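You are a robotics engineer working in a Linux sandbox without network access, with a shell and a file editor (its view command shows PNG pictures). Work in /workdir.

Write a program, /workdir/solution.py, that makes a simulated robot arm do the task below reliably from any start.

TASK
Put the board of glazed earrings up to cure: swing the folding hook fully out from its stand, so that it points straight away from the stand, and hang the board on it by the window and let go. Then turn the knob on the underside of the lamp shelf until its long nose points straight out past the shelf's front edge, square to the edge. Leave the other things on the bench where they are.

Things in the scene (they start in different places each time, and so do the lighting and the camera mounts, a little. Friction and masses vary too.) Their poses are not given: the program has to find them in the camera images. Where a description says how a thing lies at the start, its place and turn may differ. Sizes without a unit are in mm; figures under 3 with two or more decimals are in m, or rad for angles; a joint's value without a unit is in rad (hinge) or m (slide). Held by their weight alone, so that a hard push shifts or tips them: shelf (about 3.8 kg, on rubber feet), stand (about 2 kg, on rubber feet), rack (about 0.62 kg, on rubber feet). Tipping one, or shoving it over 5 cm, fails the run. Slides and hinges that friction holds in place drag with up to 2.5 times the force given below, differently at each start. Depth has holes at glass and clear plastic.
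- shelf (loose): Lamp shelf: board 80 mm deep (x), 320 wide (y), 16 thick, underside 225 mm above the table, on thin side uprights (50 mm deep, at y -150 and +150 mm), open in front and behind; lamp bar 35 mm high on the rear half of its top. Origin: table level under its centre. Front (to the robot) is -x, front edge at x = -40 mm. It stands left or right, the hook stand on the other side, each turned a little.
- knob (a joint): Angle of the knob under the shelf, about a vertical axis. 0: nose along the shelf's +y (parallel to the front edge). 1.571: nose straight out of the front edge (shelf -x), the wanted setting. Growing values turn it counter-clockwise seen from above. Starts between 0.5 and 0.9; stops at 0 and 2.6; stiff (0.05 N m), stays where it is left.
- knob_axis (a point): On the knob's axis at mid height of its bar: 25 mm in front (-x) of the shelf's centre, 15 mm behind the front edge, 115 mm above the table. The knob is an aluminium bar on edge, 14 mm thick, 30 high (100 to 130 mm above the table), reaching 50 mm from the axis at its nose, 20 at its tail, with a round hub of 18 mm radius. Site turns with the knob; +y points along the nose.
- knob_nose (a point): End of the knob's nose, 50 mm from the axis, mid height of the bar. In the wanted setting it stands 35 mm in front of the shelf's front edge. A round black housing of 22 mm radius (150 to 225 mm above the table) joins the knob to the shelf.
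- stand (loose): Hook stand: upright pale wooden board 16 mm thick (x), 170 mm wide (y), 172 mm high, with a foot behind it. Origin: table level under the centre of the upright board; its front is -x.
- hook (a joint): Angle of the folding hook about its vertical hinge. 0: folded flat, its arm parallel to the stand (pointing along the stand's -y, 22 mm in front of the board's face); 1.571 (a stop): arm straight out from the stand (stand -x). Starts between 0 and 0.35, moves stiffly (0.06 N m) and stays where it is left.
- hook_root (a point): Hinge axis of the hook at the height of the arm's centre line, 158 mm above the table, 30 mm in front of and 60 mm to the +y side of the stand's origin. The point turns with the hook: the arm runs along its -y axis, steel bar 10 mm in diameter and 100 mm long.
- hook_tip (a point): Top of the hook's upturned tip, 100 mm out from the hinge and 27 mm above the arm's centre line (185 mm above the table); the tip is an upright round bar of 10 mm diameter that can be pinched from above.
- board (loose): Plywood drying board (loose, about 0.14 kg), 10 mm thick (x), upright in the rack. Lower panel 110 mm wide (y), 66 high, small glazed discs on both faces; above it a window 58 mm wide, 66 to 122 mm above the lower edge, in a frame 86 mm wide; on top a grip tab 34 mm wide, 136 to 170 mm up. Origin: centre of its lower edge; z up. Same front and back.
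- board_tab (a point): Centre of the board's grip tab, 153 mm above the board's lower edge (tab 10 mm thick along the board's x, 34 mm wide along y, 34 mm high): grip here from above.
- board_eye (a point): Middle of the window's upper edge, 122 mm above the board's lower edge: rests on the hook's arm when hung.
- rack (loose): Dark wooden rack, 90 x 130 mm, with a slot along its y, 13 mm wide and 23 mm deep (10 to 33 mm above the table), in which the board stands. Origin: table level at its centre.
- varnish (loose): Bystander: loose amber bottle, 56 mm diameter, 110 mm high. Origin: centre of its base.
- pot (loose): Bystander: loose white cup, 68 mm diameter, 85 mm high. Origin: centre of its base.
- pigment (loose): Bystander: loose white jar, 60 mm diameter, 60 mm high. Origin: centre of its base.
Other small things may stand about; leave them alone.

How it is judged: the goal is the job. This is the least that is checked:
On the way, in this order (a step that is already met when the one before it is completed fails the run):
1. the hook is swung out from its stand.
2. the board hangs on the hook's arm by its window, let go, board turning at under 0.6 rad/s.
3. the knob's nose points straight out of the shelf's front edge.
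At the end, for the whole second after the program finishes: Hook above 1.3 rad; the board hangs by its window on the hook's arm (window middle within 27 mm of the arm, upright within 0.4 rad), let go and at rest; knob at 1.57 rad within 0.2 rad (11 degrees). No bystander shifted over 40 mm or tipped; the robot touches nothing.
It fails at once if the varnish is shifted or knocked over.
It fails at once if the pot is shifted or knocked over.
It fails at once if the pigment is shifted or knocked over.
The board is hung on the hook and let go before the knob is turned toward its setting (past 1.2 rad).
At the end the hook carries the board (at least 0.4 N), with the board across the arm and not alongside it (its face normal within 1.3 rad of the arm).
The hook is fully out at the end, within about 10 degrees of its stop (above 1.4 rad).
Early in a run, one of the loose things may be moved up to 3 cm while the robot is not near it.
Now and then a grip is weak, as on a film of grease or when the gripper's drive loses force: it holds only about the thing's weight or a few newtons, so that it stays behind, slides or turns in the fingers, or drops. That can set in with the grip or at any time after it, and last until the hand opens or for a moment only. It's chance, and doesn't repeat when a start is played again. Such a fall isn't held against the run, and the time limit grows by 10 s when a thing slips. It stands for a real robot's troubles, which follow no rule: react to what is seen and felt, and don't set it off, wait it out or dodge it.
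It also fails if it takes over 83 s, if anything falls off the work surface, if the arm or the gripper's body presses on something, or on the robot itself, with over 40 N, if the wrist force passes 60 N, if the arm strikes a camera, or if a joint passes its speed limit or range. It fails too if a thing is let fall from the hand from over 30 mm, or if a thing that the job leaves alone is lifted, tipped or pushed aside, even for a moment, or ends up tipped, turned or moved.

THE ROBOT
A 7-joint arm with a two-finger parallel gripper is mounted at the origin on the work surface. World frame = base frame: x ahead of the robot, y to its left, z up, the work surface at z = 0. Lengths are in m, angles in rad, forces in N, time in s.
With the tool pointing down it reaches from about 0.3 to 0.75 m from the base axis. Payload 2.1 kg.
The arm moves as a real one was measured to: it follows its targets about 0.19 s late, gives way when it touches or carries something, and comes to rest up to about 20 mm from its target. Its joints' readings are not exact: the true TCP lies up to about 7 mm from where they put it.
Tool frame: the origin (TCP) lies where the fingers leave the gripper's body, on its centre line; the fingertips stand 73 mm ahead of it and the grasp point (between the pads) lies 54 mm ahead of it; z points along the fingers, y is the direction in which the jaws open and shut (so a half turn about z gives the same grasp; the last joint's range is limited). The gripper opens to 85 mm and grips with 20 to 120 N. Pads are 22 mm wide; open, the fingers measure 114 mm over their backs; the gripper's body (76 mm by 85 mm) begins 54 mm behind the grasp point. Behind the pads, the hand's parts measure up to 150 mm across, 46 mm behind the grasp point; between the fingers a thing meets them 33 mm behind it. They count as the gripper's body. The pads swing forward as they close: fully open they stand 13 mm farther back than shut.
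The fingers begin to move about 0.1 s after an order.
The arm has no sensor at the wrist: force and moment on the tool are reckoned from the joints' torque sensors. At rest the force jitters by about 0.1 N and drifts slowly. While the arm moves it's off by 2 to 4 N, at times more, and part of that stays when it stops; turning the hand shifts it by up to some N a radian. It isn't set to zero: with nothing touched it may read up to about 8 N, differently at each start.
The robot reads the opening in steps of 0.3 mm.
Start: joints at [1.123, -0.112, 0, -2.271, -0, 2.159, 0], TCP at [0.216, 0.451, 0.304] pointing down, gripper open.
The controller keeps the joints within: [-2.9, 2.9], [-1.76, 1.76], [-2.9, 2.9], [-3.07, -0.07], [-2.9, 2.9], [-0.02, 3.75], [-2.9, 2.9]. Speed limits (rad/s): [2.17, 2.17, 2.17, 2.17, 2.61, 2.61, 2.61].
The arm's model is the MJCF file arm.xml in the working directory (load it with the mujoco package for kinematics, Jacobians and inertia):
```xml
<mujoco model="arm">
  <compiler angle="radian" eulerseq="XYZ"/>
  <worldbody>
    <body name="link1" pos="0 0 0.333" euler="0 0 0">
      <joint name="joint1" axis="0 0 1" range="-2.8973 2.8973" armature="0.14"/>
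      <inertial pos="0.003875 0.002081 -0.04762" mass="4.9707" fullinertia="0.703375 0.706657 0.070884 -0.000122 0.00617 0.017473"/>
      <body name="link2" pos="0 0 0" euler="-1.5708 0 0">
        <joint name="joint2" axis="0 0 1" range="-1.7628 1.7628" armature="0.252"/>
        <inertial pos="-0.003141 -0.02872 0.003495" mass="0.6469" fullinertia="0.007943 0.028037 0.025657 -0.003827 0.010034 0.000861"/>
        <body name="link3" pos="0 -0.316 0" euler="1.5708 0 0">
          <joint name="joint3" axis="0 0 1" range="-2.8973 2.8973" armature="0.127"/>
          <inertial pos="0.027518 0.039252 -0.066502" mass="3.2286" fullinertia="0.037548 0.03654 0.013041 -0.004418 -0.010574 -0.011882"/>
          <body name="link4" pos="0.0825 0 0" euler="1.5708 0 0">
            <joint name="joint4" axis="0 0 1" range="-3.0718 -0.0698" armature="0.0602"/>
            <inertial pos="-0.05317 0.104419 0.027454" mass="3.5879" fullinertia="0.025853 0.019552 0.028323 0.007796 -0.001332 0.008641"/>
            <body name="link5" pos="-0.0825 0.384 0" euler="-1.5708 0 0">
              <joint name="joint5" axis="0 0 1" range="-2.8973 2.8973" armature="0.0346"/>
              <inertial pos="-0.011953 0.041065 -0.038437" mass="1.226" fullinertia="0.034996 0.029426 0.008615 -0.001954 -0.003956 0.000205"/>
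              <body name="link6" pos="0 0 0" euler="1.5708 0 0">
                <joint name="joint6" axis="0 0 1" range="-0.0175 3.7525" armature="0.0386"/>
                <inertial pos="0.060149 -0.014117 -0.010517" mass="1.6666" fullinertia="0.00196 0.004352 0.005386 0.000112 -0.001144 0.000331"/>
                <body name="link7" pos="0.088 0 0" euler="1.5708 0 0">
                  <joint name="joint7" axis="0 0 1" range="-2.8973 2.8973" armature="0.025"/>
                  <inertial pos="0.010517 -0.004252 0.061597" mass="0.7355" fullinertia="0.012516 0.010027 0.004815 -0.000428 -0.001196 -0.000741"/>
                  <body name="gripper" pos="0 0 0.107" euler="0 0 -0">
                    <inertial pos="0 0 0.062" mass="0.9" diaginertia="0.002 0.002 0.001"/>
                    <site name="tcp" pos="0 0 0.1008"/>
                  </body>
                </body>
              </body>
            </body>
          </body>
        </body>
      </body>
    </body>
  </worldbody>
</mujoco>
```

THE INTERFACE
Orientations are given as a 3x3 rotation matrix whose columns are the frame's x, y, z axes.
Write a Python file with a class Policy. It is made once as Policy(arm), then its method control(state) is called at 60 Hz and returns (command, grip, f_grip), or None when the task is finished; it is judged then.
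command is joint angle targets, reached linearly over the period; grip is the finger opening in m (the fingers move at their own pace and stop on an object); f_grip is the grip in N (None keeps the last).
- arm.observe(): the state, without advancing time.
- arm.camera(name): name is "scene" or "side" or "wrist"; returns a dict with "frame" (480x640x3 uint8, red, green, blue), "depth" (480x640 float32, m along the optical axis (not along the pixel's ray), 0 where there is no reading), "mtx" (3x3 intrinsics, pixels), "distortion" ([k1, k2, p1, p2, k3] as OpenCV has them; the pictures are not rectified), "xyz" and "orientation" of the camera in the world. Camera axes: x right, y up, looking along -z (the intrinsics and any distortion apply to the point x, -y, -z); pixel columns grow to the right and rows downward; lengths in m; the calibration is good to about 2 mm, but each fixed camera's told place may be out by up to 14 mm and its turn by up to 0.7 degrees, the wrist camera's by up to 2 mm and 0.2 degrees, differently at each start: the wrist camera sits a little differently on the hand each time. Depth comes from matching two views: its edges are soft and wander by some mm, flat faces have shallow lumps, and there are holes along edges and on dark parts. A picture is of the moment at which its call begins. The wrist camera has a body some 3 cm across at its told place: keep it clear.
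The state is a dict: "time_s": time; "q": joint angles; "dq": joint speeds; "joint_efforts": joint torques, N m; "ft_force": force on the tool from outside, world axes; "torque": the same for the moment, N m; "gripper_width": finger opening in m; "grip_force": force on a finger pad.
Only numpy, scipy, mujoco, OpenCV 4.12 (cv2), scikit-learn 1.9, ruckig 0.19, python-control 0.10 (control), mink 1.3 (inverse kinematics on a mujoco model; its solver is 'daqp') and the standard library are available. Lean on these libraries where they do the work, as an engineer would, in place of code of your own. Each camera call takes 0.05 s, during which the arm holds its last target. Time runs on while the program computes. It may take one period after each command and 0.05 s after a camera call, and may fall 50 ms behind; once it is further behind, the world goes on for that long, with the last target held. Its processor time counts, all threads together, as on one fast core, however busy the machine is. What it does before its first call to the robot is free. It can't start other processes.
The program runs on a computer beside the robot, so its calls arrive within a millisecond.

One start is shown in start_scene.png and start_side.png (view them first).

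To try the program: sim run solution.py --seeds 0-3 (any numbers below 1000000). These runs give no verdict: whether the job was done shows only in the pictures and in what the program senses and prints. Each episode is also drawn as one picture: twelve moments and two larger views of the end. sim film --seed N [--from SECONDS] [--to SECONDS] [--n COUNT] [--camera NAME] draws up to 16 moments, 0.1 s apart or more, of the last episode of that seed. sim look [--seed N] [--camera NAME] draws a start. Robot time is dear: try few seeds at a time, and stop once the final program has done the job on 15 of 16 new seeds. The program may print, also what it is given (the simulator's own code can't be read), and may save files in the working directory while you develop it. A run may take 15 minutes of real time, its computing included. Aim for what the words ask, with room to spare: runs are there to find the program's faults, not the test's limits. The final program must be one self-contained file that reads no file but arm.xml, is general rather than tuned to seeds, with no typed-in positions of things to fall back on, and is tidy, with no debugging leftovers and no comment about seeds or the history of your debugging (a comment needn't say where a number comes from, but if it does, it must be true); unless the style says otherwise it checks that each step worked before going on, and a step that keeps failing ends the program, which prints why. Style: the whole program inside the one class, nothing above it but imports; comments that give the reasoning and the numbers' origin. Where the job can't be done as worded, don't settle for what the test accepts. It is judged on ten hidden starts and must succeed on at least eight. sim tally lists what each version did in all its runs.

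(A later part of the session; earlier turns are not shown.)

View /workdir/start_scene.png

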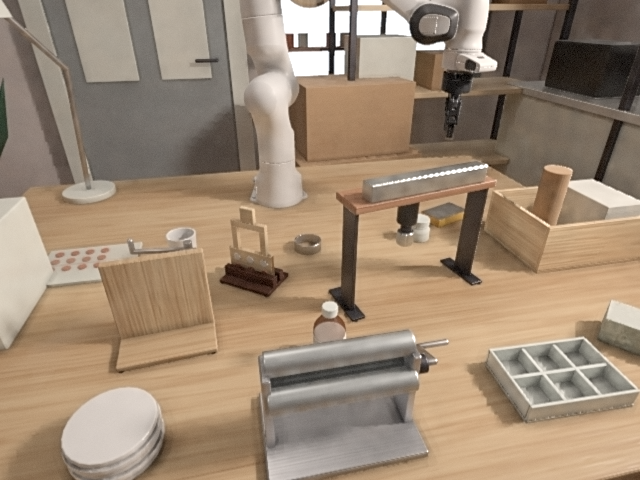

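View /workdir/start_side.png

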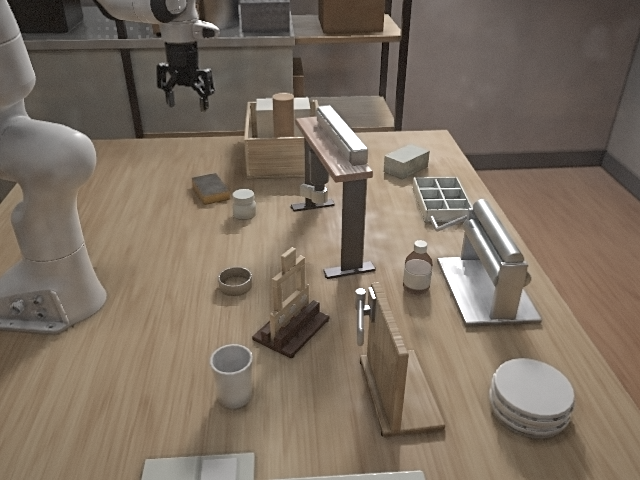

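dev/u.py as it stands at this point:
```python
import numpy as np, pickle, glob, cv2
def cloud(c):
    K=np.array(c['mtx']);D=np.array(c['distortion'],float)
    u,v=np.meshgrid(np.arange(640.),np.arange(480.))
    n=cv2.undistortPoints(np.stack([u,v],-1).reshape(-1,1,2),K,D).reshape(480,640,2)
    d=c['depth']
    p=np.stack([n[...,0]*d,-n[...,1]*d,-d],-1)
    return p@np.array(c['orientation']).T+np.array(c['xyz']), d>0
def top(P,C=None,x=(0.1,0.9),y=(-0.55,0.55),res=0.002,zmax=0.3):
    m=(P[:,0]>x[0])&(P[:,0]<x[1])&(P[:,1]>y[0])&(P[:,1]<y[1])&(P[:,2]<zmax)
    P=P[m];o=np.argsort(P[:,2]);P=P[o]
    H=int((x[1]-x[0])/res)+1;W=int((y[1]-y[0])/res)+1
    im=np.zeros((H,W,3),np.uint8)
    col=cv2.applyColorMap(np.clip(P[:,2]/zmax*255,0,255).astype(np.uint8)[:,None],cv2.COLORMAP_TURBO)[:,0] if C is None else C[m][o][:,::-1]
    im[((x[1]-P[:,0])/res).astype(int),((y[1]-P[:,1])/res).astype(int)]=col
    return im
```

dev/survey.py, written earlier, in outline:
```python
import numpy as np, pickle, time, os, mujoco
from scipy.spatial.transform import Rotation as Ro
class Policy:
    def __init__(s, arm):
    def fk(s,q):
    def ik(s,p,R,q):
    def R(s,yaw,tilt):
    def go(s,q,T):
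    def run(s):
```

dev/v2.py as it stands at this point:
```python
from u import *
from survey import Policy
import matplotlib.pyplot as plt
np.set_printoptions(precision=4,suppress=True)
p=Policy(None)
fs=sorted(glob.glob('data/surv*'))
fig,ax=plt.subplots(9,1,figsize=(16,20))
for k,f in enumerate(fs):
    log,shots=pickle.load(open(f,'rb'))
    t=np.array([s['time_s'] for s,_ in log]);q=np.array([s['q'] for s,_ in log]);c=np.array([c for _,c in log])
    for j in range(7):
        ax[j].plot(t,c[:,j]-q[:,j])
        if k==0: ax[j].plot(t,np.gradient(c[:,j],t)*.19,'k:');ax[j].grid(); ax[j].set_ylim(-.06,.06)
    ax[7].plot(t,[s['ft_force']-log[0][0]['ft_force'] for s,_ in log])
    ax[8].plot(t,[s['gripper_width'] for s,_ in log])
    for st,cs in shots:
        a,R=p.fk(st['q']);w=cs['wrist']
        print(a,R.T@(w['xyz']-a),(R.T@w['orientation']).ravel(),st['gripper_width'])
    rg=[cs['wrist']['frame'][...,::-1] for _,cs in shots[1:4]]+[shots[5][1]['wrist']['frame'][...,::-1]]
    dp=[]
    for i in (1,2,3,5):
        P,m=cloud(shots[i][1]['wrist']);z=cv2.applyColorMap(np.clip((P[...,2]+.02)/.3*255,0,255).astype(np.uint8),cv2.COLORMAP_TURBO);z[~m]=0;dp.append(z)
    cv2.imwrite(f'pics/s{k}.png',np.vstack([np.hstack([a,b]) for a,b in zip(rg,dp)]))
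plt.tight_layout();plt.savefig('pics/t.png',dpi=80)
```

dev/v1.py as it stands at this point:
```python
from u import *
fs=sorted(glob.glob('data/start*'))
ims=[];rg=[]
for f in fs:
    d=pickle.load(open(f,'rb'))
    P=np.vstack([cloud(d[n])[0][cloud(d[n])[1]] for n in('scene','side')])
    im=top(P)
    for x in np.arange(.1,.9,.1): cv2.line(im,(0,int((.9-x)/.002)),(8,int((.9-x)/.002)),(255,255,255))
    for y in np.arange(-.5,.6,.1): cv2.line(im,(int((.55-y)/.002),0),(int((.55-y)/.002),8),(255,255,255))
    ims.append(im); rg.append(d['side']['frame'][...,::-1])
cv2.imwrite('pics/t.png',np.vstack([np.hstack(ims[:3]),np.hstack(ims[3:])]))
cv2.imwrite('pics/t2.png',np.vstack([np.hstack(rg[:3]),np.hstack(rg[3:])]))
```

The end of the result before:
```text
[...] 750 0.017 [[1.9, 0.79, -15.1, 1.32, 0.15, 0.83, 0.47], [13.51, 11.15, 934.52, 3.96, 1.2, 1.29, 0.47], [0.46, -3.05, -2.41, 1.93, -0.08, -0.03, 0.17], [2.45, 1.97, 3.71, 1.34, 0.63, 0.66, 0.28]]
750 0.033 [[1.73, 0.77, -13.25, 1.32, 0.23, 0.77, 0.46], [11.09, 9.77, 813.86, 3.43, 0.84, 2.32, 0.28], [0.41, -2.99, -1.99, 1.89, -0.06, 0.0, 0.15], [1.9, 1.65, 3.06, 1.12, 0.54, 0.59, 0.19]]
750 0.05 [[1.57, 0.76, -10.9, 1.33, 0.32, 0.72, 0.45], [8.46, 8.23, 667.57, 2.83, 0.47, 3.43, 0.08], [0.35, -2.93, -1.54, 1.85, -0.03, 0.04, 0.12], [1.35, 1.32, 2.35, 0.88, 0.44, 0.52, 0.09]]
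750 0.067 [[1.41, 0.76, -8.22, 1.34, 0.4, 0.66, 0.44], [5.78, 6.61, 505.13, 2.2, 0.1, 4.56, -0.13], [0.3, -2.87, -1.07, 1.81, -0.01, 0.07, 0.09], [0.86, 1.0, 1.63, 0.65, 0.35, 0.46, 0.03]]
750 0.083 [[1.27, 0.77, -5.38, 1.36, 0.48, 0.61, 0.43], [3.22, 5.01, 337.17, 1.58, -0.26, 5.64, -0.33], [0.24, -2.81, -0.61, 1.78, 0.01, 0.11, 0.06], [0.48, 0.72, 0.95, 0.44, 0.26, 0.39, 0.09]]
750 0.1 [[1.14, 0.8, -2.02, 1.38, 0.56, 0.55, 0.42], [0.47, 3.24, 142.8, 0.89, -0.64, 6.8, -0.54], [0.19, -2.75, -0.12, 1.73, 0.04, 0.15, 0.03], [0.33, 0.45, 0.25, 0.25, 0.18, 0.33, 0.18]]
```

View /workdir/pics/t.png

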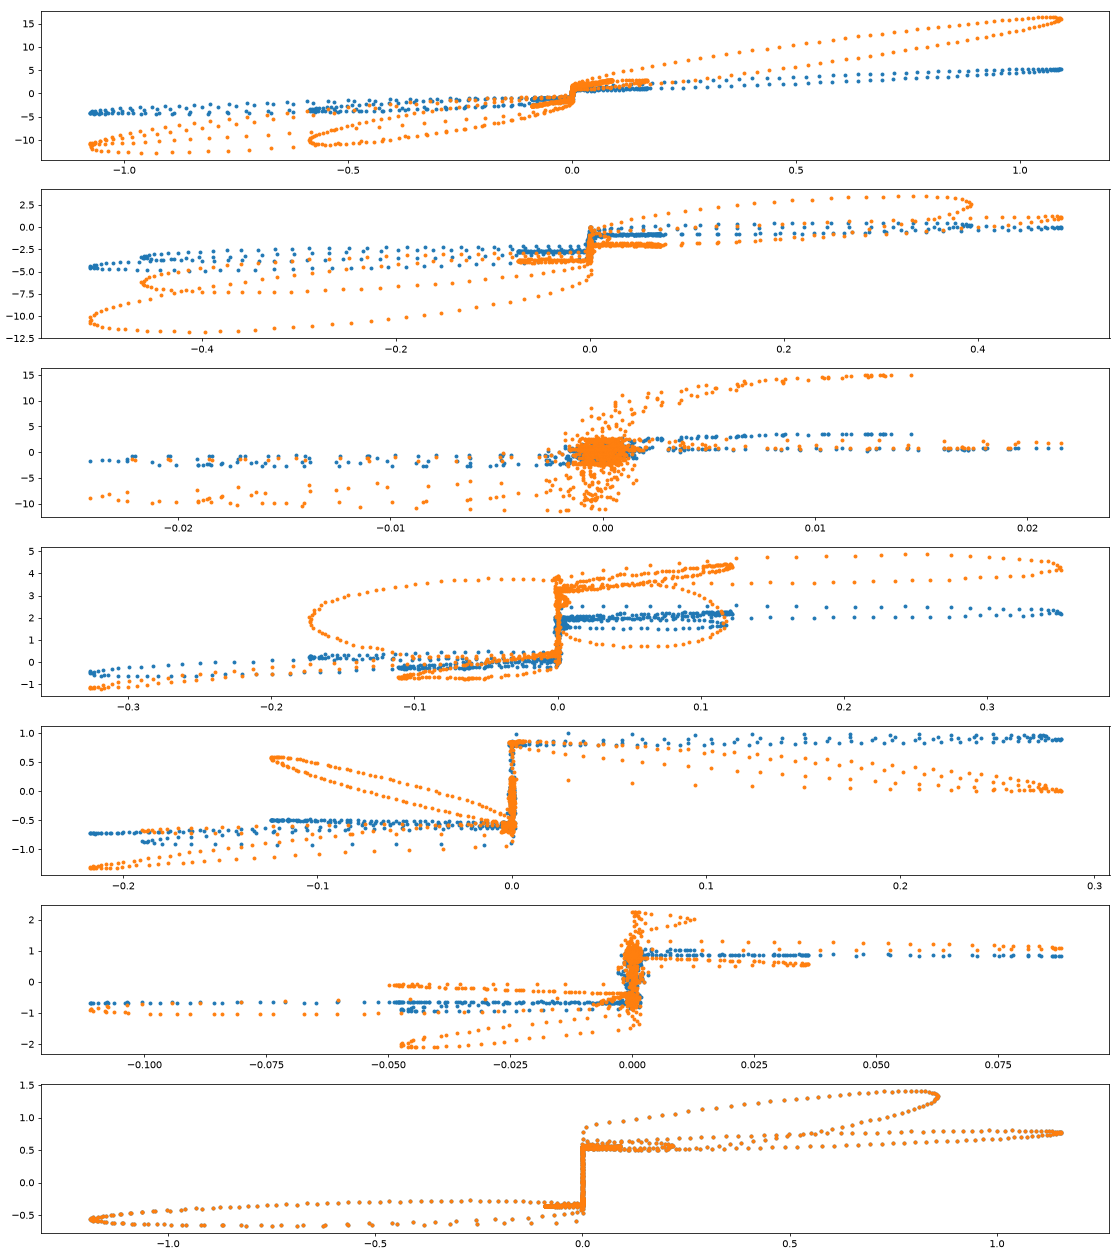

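```bash
cd /workdir; cat > dev/v3.py <<'E'
from u import *
import matplotlib.pyplot as plt
def clean(c,lim=0.012):
    P,m=cloud(c);d=c['depth'];k=np.ones((3,3),np.uint8)
    big=np.where(m,d,9).astype(np.float32)
    r=cv2.dilate(d,k)-cv2.erode(big,k)
    return P,m&(r<lim*d*445/c['mtx'][0][0]*2)
fs=sorted(glob.glob('data/surv*'))
fig,ax=plt.subplots(3,4,figsize=(24,15))
for k,f in enumerate(fs):
    log,shots=pickle.load(open(f,'rb'))
    for i,(st,cs) in enumerate(shots):
      for n in cs:
        P,m=clean(cs[n]);Q=P[m];Q=Q[(abs(Q[:,2])<.025)&(Q[:,0]>.15)&(Q[:,0]<.8)&(abs(Q[:,1])<.5)][::10]
        A=np.c_[Q[:,0]-.45,Q[:,1]-np.mean(Q[:,1]),np.ones(len(Q))];w=np.ones(len(Q),bool)
        for _ in range(5):
            x=np.linalg.lstsq(A[w],Q[w,2],rcond=None)[0];r=A@x-Q[:,2];w=abs(r)<2.5*np.std(r[w])
        print(k,i,n,(x*1000).round(1),(np.std(r[w])*1000).round(2))
    for j,cs in enumerate([shots[0][1]['scene'],shots[0][1]['side']]):
        P,m=clean(cs);Q=P[m];Q=Q[(Q[:,2]>.13)&(Q[:,2]<.3)&(Q[:,0]>.25)&(Q[:,0]<.9)&(abs(Q[:,1])<.6)]
        ax[k,j].scatter(-Q[:,1],Q[:,0],c=Q[:,2],s=1,cmap='turbo',vmin=.12,vmax=.28);ax[k,j].set_aspect(1)
    P,m=clean(shots[1 if k==0 else 3][1]['wrist']);Q=P[m];Q=Q[(Q[:,2]>.13)&(Q[:,2]<.2)&(Q[:,0]>.4)&(Q[:,0]<.65)&(abs(Q[:,1])<.45)]
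    ax[k,2].scatter(-Q[:,1],Q[:,0],c=Q[:,2],s=1,cmap='turbo');ax[k,2].set_aspect(1)
    ax[k,3].scatter(-Q[:,1],Q[:,2],c=Q[:,0],s=1,cmap='turbo');ax[k,3].set_aspect(1)
plt.tight_layout();plt.savefig('pics/t.png',dpi=80)
E
python dev/v3.py
```

View /workdir/pics/t.png

```text
0 0 scene [-6.9  8.8 13.7] 1.54
0 0 side [-10.2   6.    2.2] 2.19
0 0 wrist [19.8  4.8  5.9] 0.77
0 1 wrist [17.9 -2.1  3.9] 0.95
0 2 wrist [ 12.8 -12.4   3.2] 0.97
0 3 wrist [  1.6 -17.6   0.6] 0.96
0 4 wrist [  3.3 -19.4   1. ] 0.83
0 5 wrist [17.9 -6.1  2.9] 0.83
1 0 scene [ 1.1 11.6 -3.1] 1.59
1 0 side [ 9.1  4.9 -3.2] 2.3
1 0 wrist [15.7  6.1  5.2] 0.76
1 1 wrist [17.3  2.4  4.2] 0.96
1 2 wrist [12.2 -7.8  3.5] 0.95
1 3 wrist [  0.6 -13.    1.4] 0.95
1 4 wrist [  2.2 -14.9   1.5] 0.84
1 5 wrist [17.1 -1.6  3.1] 0.82
2 0 scene [ 2.   6.5 -7. ] 1.58
2 0 side [-5.  -1.  -8.1] 2.21
2 0 wrist [18.4  6.2  5.9] 0.78
2 1 wrist [18.9 -0.2  4.4] 0.95
2 2 wrist [ 12.7 -10.6   3.3] 0.97
2 3 wrist [  1.3 -15.8   1.4] 0.95
2 4 wrist [  3.2 -17.5   1.6] 0.83
2 5 wrist [18.3 -4.   3.5] 0.83
```

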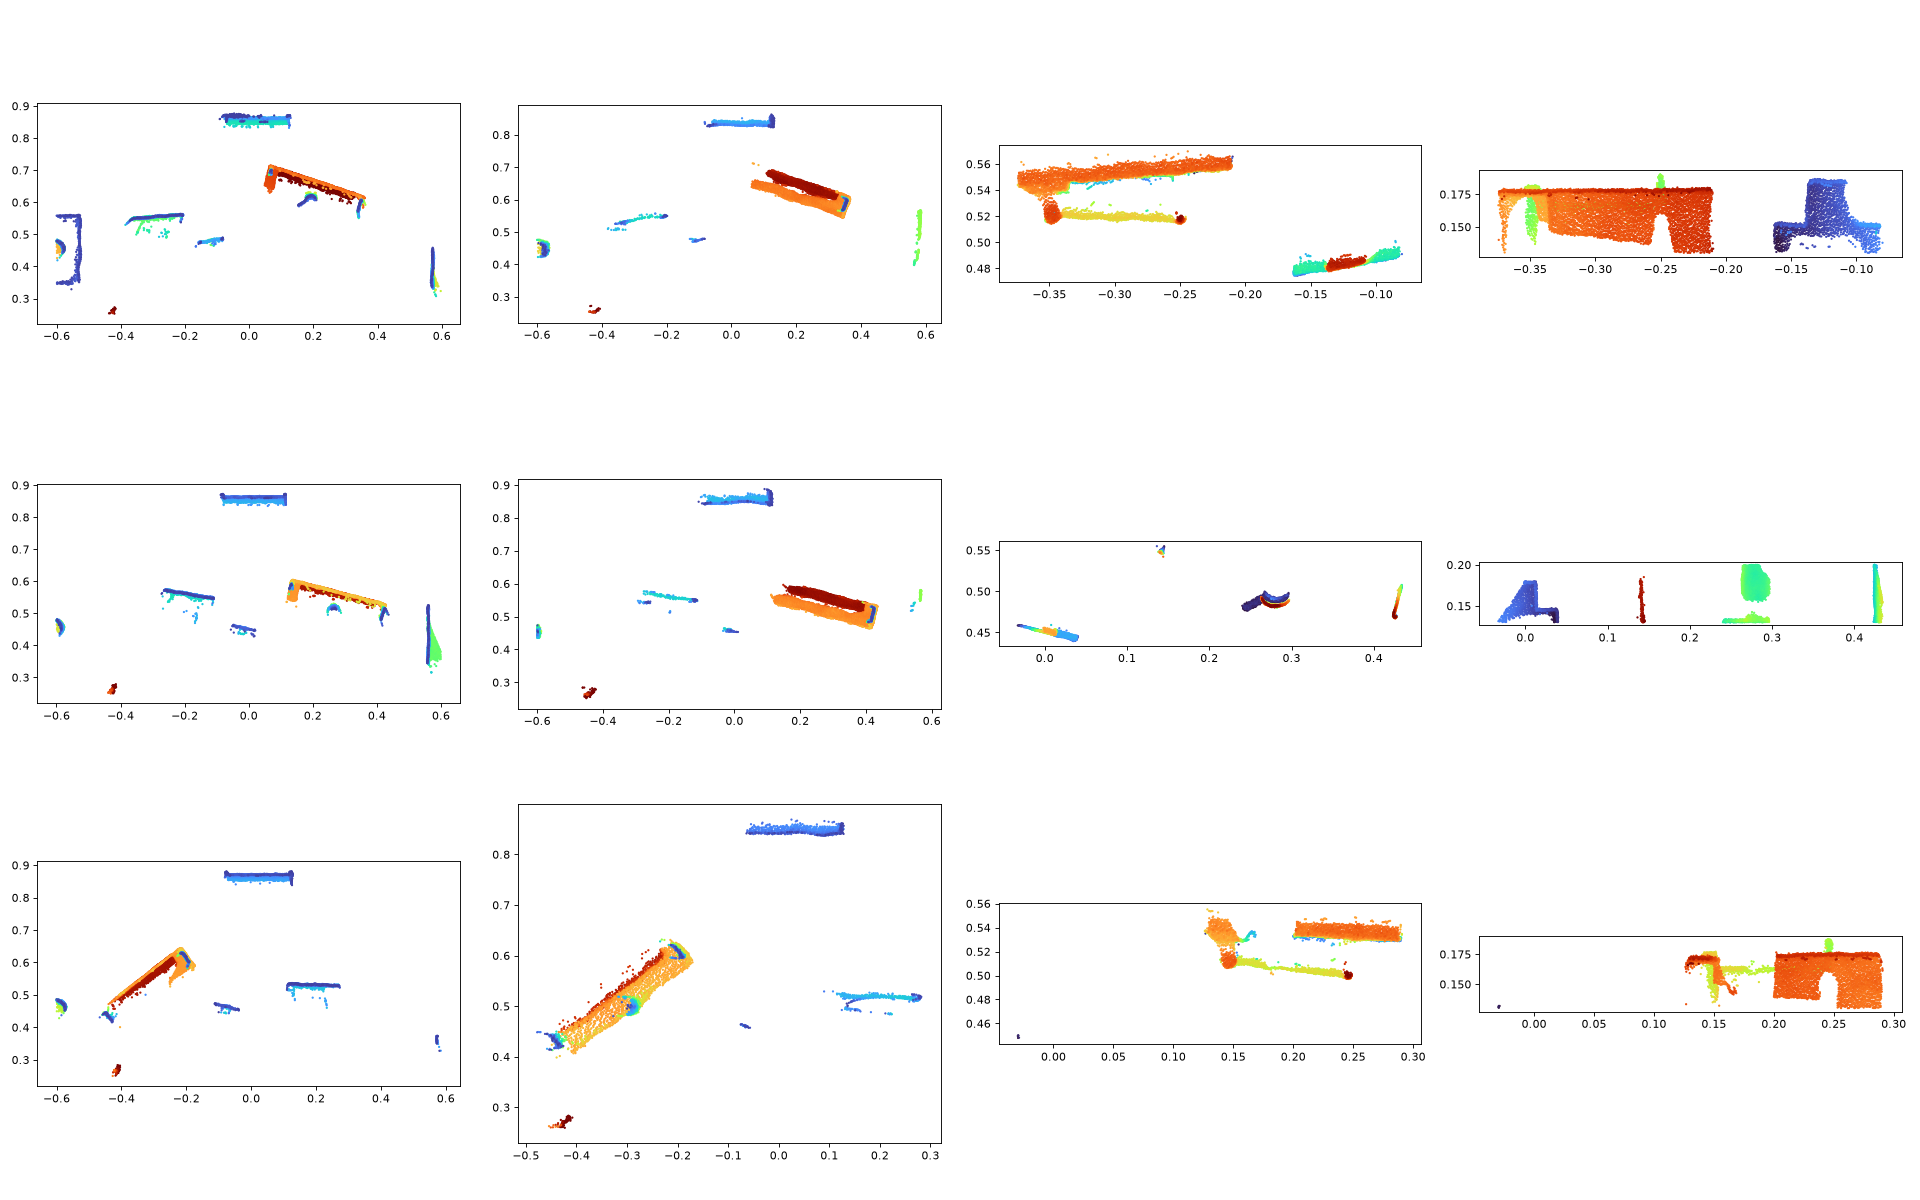

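```bash
cd /workdir; cat > dev/cal.py <<'E'
from u import *
from survey import Policy,Ro
from scipy.optimize import least_squares
np.set_printoptions(precision=4,suppress=True,linewidth=150)
p=Policy(None)
V=[]
fs=sorted(glob.glob('data/surv*'))
for k,f in enumerate(fs):
    log,shots=pickle.load(open(f,'rb'))
    for st,cs in shots:
        c=cs['wrist'];P,m=cloud(c);Q=P[m];Q=Q[(abs(Q[:,2])<.025)&(Q[:,0]>.05)&(Q[:,0]<.8)&(abs(Q[:,1])<.6)][::30]
        A=np.c_[Q[:,:2],np.ones(len(Q))];w=np.ones(len(Q),bool)
        for _ in range(5):
            x=np.linalg.lstsq(A[w],Q[w,2],rcond=None)[0];r=A@x-Q[:,2];w=abs(r)<2.5*np.std(r[w])
        Q=Q[w];Q[:,2]=A[w]@x;Q=Q[::20]
        a,R=p.fk(st['q']);V.append((k,st['q'],(Q-a)@R))
C=np.array([-.0775,0,-.0695])
def res(x):
    o=[]
    for k,q,L in V:
        y=x[7+7*k:14+7*k];a,R=p.fk(q+x[:7])
        o.append(((Ro.from_rotvec(y[:3]).apply(L-C)*(1+y[6])+C+y[3:6])@R.T+a)[:,2]/np.sqrt(len(L))/.0003)
    return np.concatenate(o+[x[:7]/.02,(x[7:].reshape(-1,7)/([.002]*3+[.001]*3+[.003])).ravel()])
s=least_squares(res,np.zeros(7+7*len(fs)));print(s.x[:7]);print(s.x[7:].reshape(-1,7),s.cost,np.sum(res(s.x*0)**2)/2);print(np.sqrt(np.diag(np.linalg.inv(s.jac.T@s.jac)))[:7])
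E
python dev/cal.py
```

```text
[ 0.      0.0024  0.0039 -0.0001  0.016  -0.0098 -0.0123]
[[ 0.0022 -0.0006  0.0002  0.      0.     -0.0001 -0.0006]
 [-0.0018 -0.0001 -0.0004 -0.0004  0.     -0.0002  0.0007]
 [ 0.0005 -0.0007  0.0001 -0.0001  0.     -0.      0.0004]] 3.3623636982819463 1715.900138044381
[0.02   0.0015 0.0036 0.0029 0.0017 0.0024 0.0058]
```

```bash
cd /workdir; rm data/start*; cat > dev/grab.py <<'E'
import numpy as np, pickle, time, os
class Policy:
    def __init__(s, arm):
        s.arm=arm
    def control(s, st):
        d={n:s.arm.camera(n) for n in ('scene','side','wrist')}
        d['st']=st
        n=time.time_ns()
        pickle.dump(d,open(f'data/start_{n}.pk','wb'))
        print(n)
        return None
E
sim run dev/grab.py --seeds 0-23 > /tmp/o.txt; python - <<'E'
import re,os
for s,n in re.findall(r'seed (\d+): ran.*?printed:\s+(\d+)',open('/tmp/o.txt').read(),re.S): os.rename(f'data/start_{n}.pk',f'data/start_{int(s):03d}.pk')
E
cat > dev/v1.py <<'E'
from u import *
def clean(c,lim=0.012):
    P,m=cloud(c);d=c['depth'];k=np.ones((3,3),np.uint8)
    big=np.where(m,d,9).astype(np.float32)
    r=cv2.dilate(d,k)-cv2.erode(big,k)
    return P[m&(r<lim*d*445/c['mtx'][0][0]*2)]
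fs=sorted(glob.glob('data/start*'))
ims=[]
for f in fs:
    d=pickle.load(open(f,'rb'))
    P=np.vstack([clean(d[n]) for n in('scene','side')]);P=P[P[:,2]>.022]
    im=cv2.dilate(top(P,x=(.25,.8),res=.0022),np.ones((2,2),np.uint8));cv2.putText(im,f[-6:-3],(5,240),0,.6,(255,255,255))
    im[0]=255;im[:,0]=255
    ims.append(im)
cv2.imwrite('pics/t.png',np.vstack([np.hstack(ims[i:i+4]) for i in range(0,24,4)]))
E
python dev/v1.py
```

View /workdir/pics/t.png

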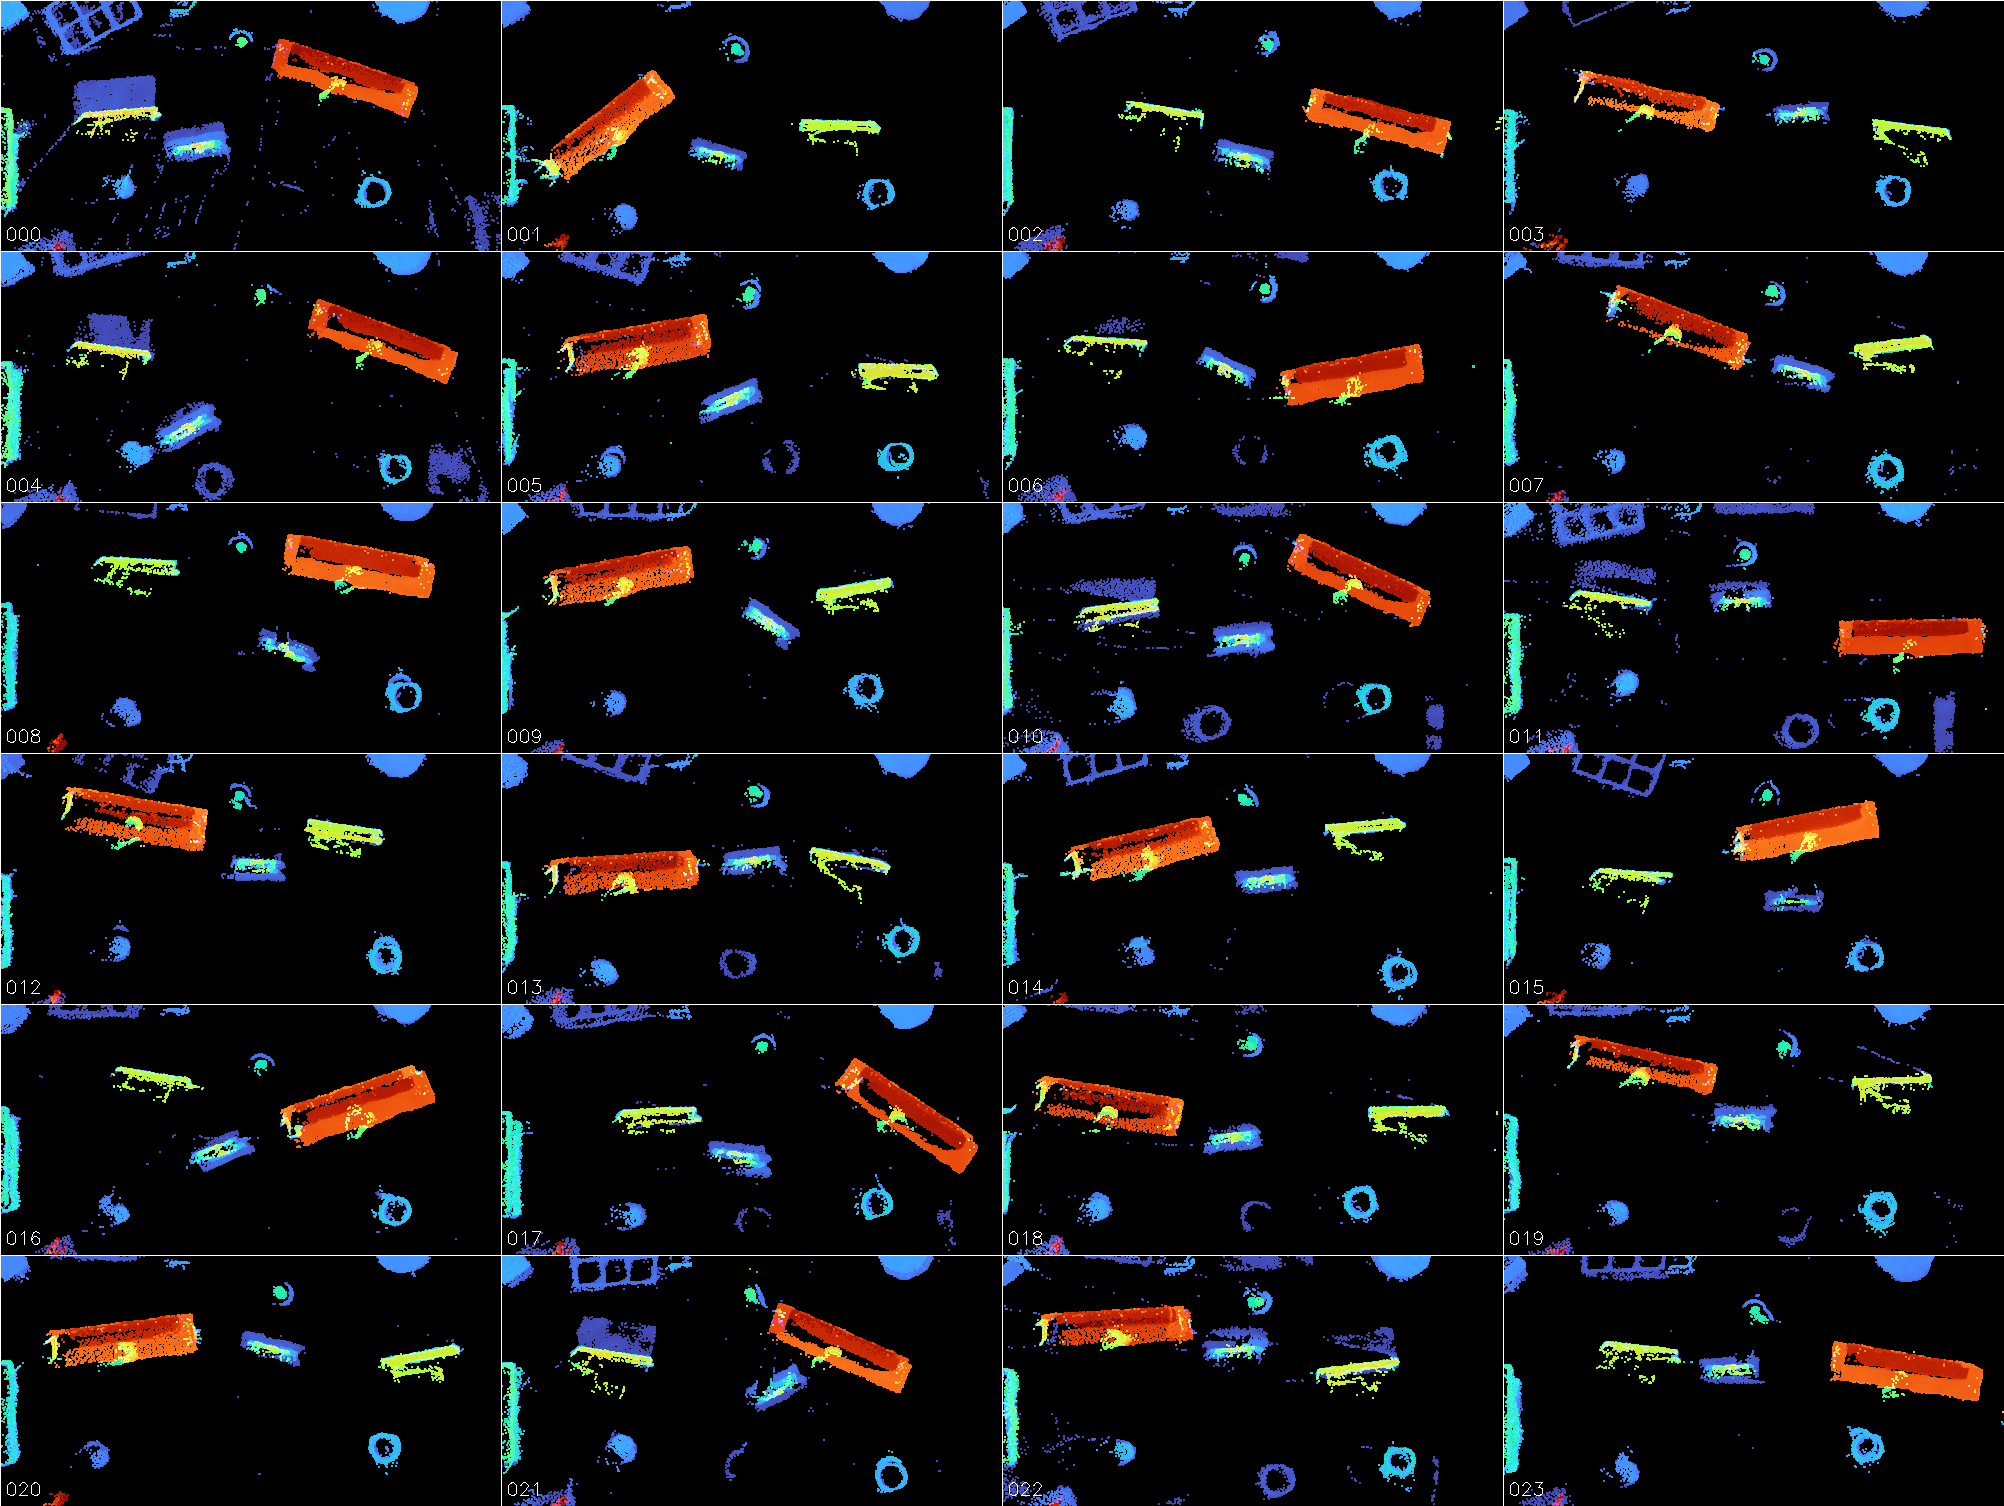

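```bash
cd /workdir; cat > dev/armsim.py <<'E'
import numpy as np, mujoco
class Sim:
    def __init__(s,q,fs=1.,delay=.062,bias=1.):
        s.m=m=mujoco.MjModel.from_xml_path('arm.xml');m.opt.timestep=1/600;m.opt.gravity[:]=0
        m.dof_frictionloss[:]=np.array([.78,.87,.8,.94,.71,.76,.44])*fs;m.dof_solimp[:,:2]=[.99,.999];m.dof_solref[:,0]=.004
        s.d=mujoco.MjData(m);s.d.qpos[:]=q;s.h=[np.array(q)]*int(delay*600);s.last=np.array(q);s.b=np.array([0,-1.73,0,.96,.12,.11,.1])*bias
    def step(s,c):
        J=np.zeros((6,7));m,d=s.m,s.d
        for i in range(10):
            s.h.append(s.last+(c-s.last)*(i+1)/10);e=s.h.pop(0)-d.qpos
            mujoco.mj_step1(m,d);mujoco.mj_jac(m,d,J[:3],J[3:],d.xpos[8],8)
            d.qfrc_applied[:]=np.array([40,30,50,25,35,25,10.])*e-np.array([4,6,5,5,3,2,1.])*d.qvel+J.T@(np.array([400]*3+[15]*3)*(J@e)-np.array([37]*3+[2]*3)*(J@d.qvel))-s.b
            mujoco.mj_step2(m,d)
        s.last=np.array(c)
if __name__=='__main__':
    import pickle,glob
    log,_=pickle.load(open(sorted(glob.glob('data/surv*'))[0],'rb'))
    for dl in(.05,.057,.062,.067,.075):
        s=Sim(log[0][0]['q'],delay=dl);E=[];t=log[0][0]['time_s']
        for st,c in log:
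            while t<st['time_s']-.008: s.step(s.last);t+=1/60
            E.append(s.d.qpos-st['q']);s.step(c);t+=1/60
        print(dl,(np.std(E,0)*1000).round(1),(np.mean(E,0)*1000).round(1))
E
python dev/armsim.py; python - <<'E'
import mink,inspect
print(inspect.signature(mink.solve_ik),inspect.signature(mink.FrameTask),inspect.signature(mink.PostureTask),inspect.signature(mink.ConfigurationLimit))
E
```

```text
0.05 [8.6 4.7 2.9 2.9 1.8 0.9 6. ] [-1.7  1.3  0.7  1.   0.5  0.3  0. ]
0.057 [6.1 3.8 3.  2.4 1.3 0.8 3.4] [-1.5  1.4  0.7  1.   0.5  0.4 -0.2]
0.062 [4.4 3.1 3.  2.  1.  0.7 1.8] [-1.3  1.4  0.7  1.   0.5  0.4 -0.4]
0.067 [2.8 2.6 3.  1.7 0.8 0.7 1.9] [-1.1  1.5  0.7  1.   0.5  0.4 -0.5]
0.075 [2.2 2.  3.  1.4 0.9 0.6 4.9] [-0.8  1.6  0.7  1.1  0.5  0.4 -0.8]
(configuration: mink.configuration.Configuration, tasks: Sequence[mink.tasks.task.BaseTask], dt: float, solver: str, damping: float = 1e-12, safety_break: bool = False, limits: Optional[Sequence[mink.limits.limit.Limit]] = None, constraints: Optional[Sequence[mink.tasks.task.Task]] = None, **kwargs) -> numpy.ndarray (frame_name: 'str | int', frame_type: 'str', position_cost: 'npt.ArrayLike', orientation_cost: 'npt.ArrayLike', gain: 'float' = 1.0, lm_damping: 'float' = 0.0) (model: 'mujoco.MjModel', cost: 'npt.ArrayLike', gain: 'float' = 1.0, lm_damping: 'float' = 0.0) (model: mujoco._structs.MjModel, gain: float = 0.95, min_distance_from_limits: float = 0.0)
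```

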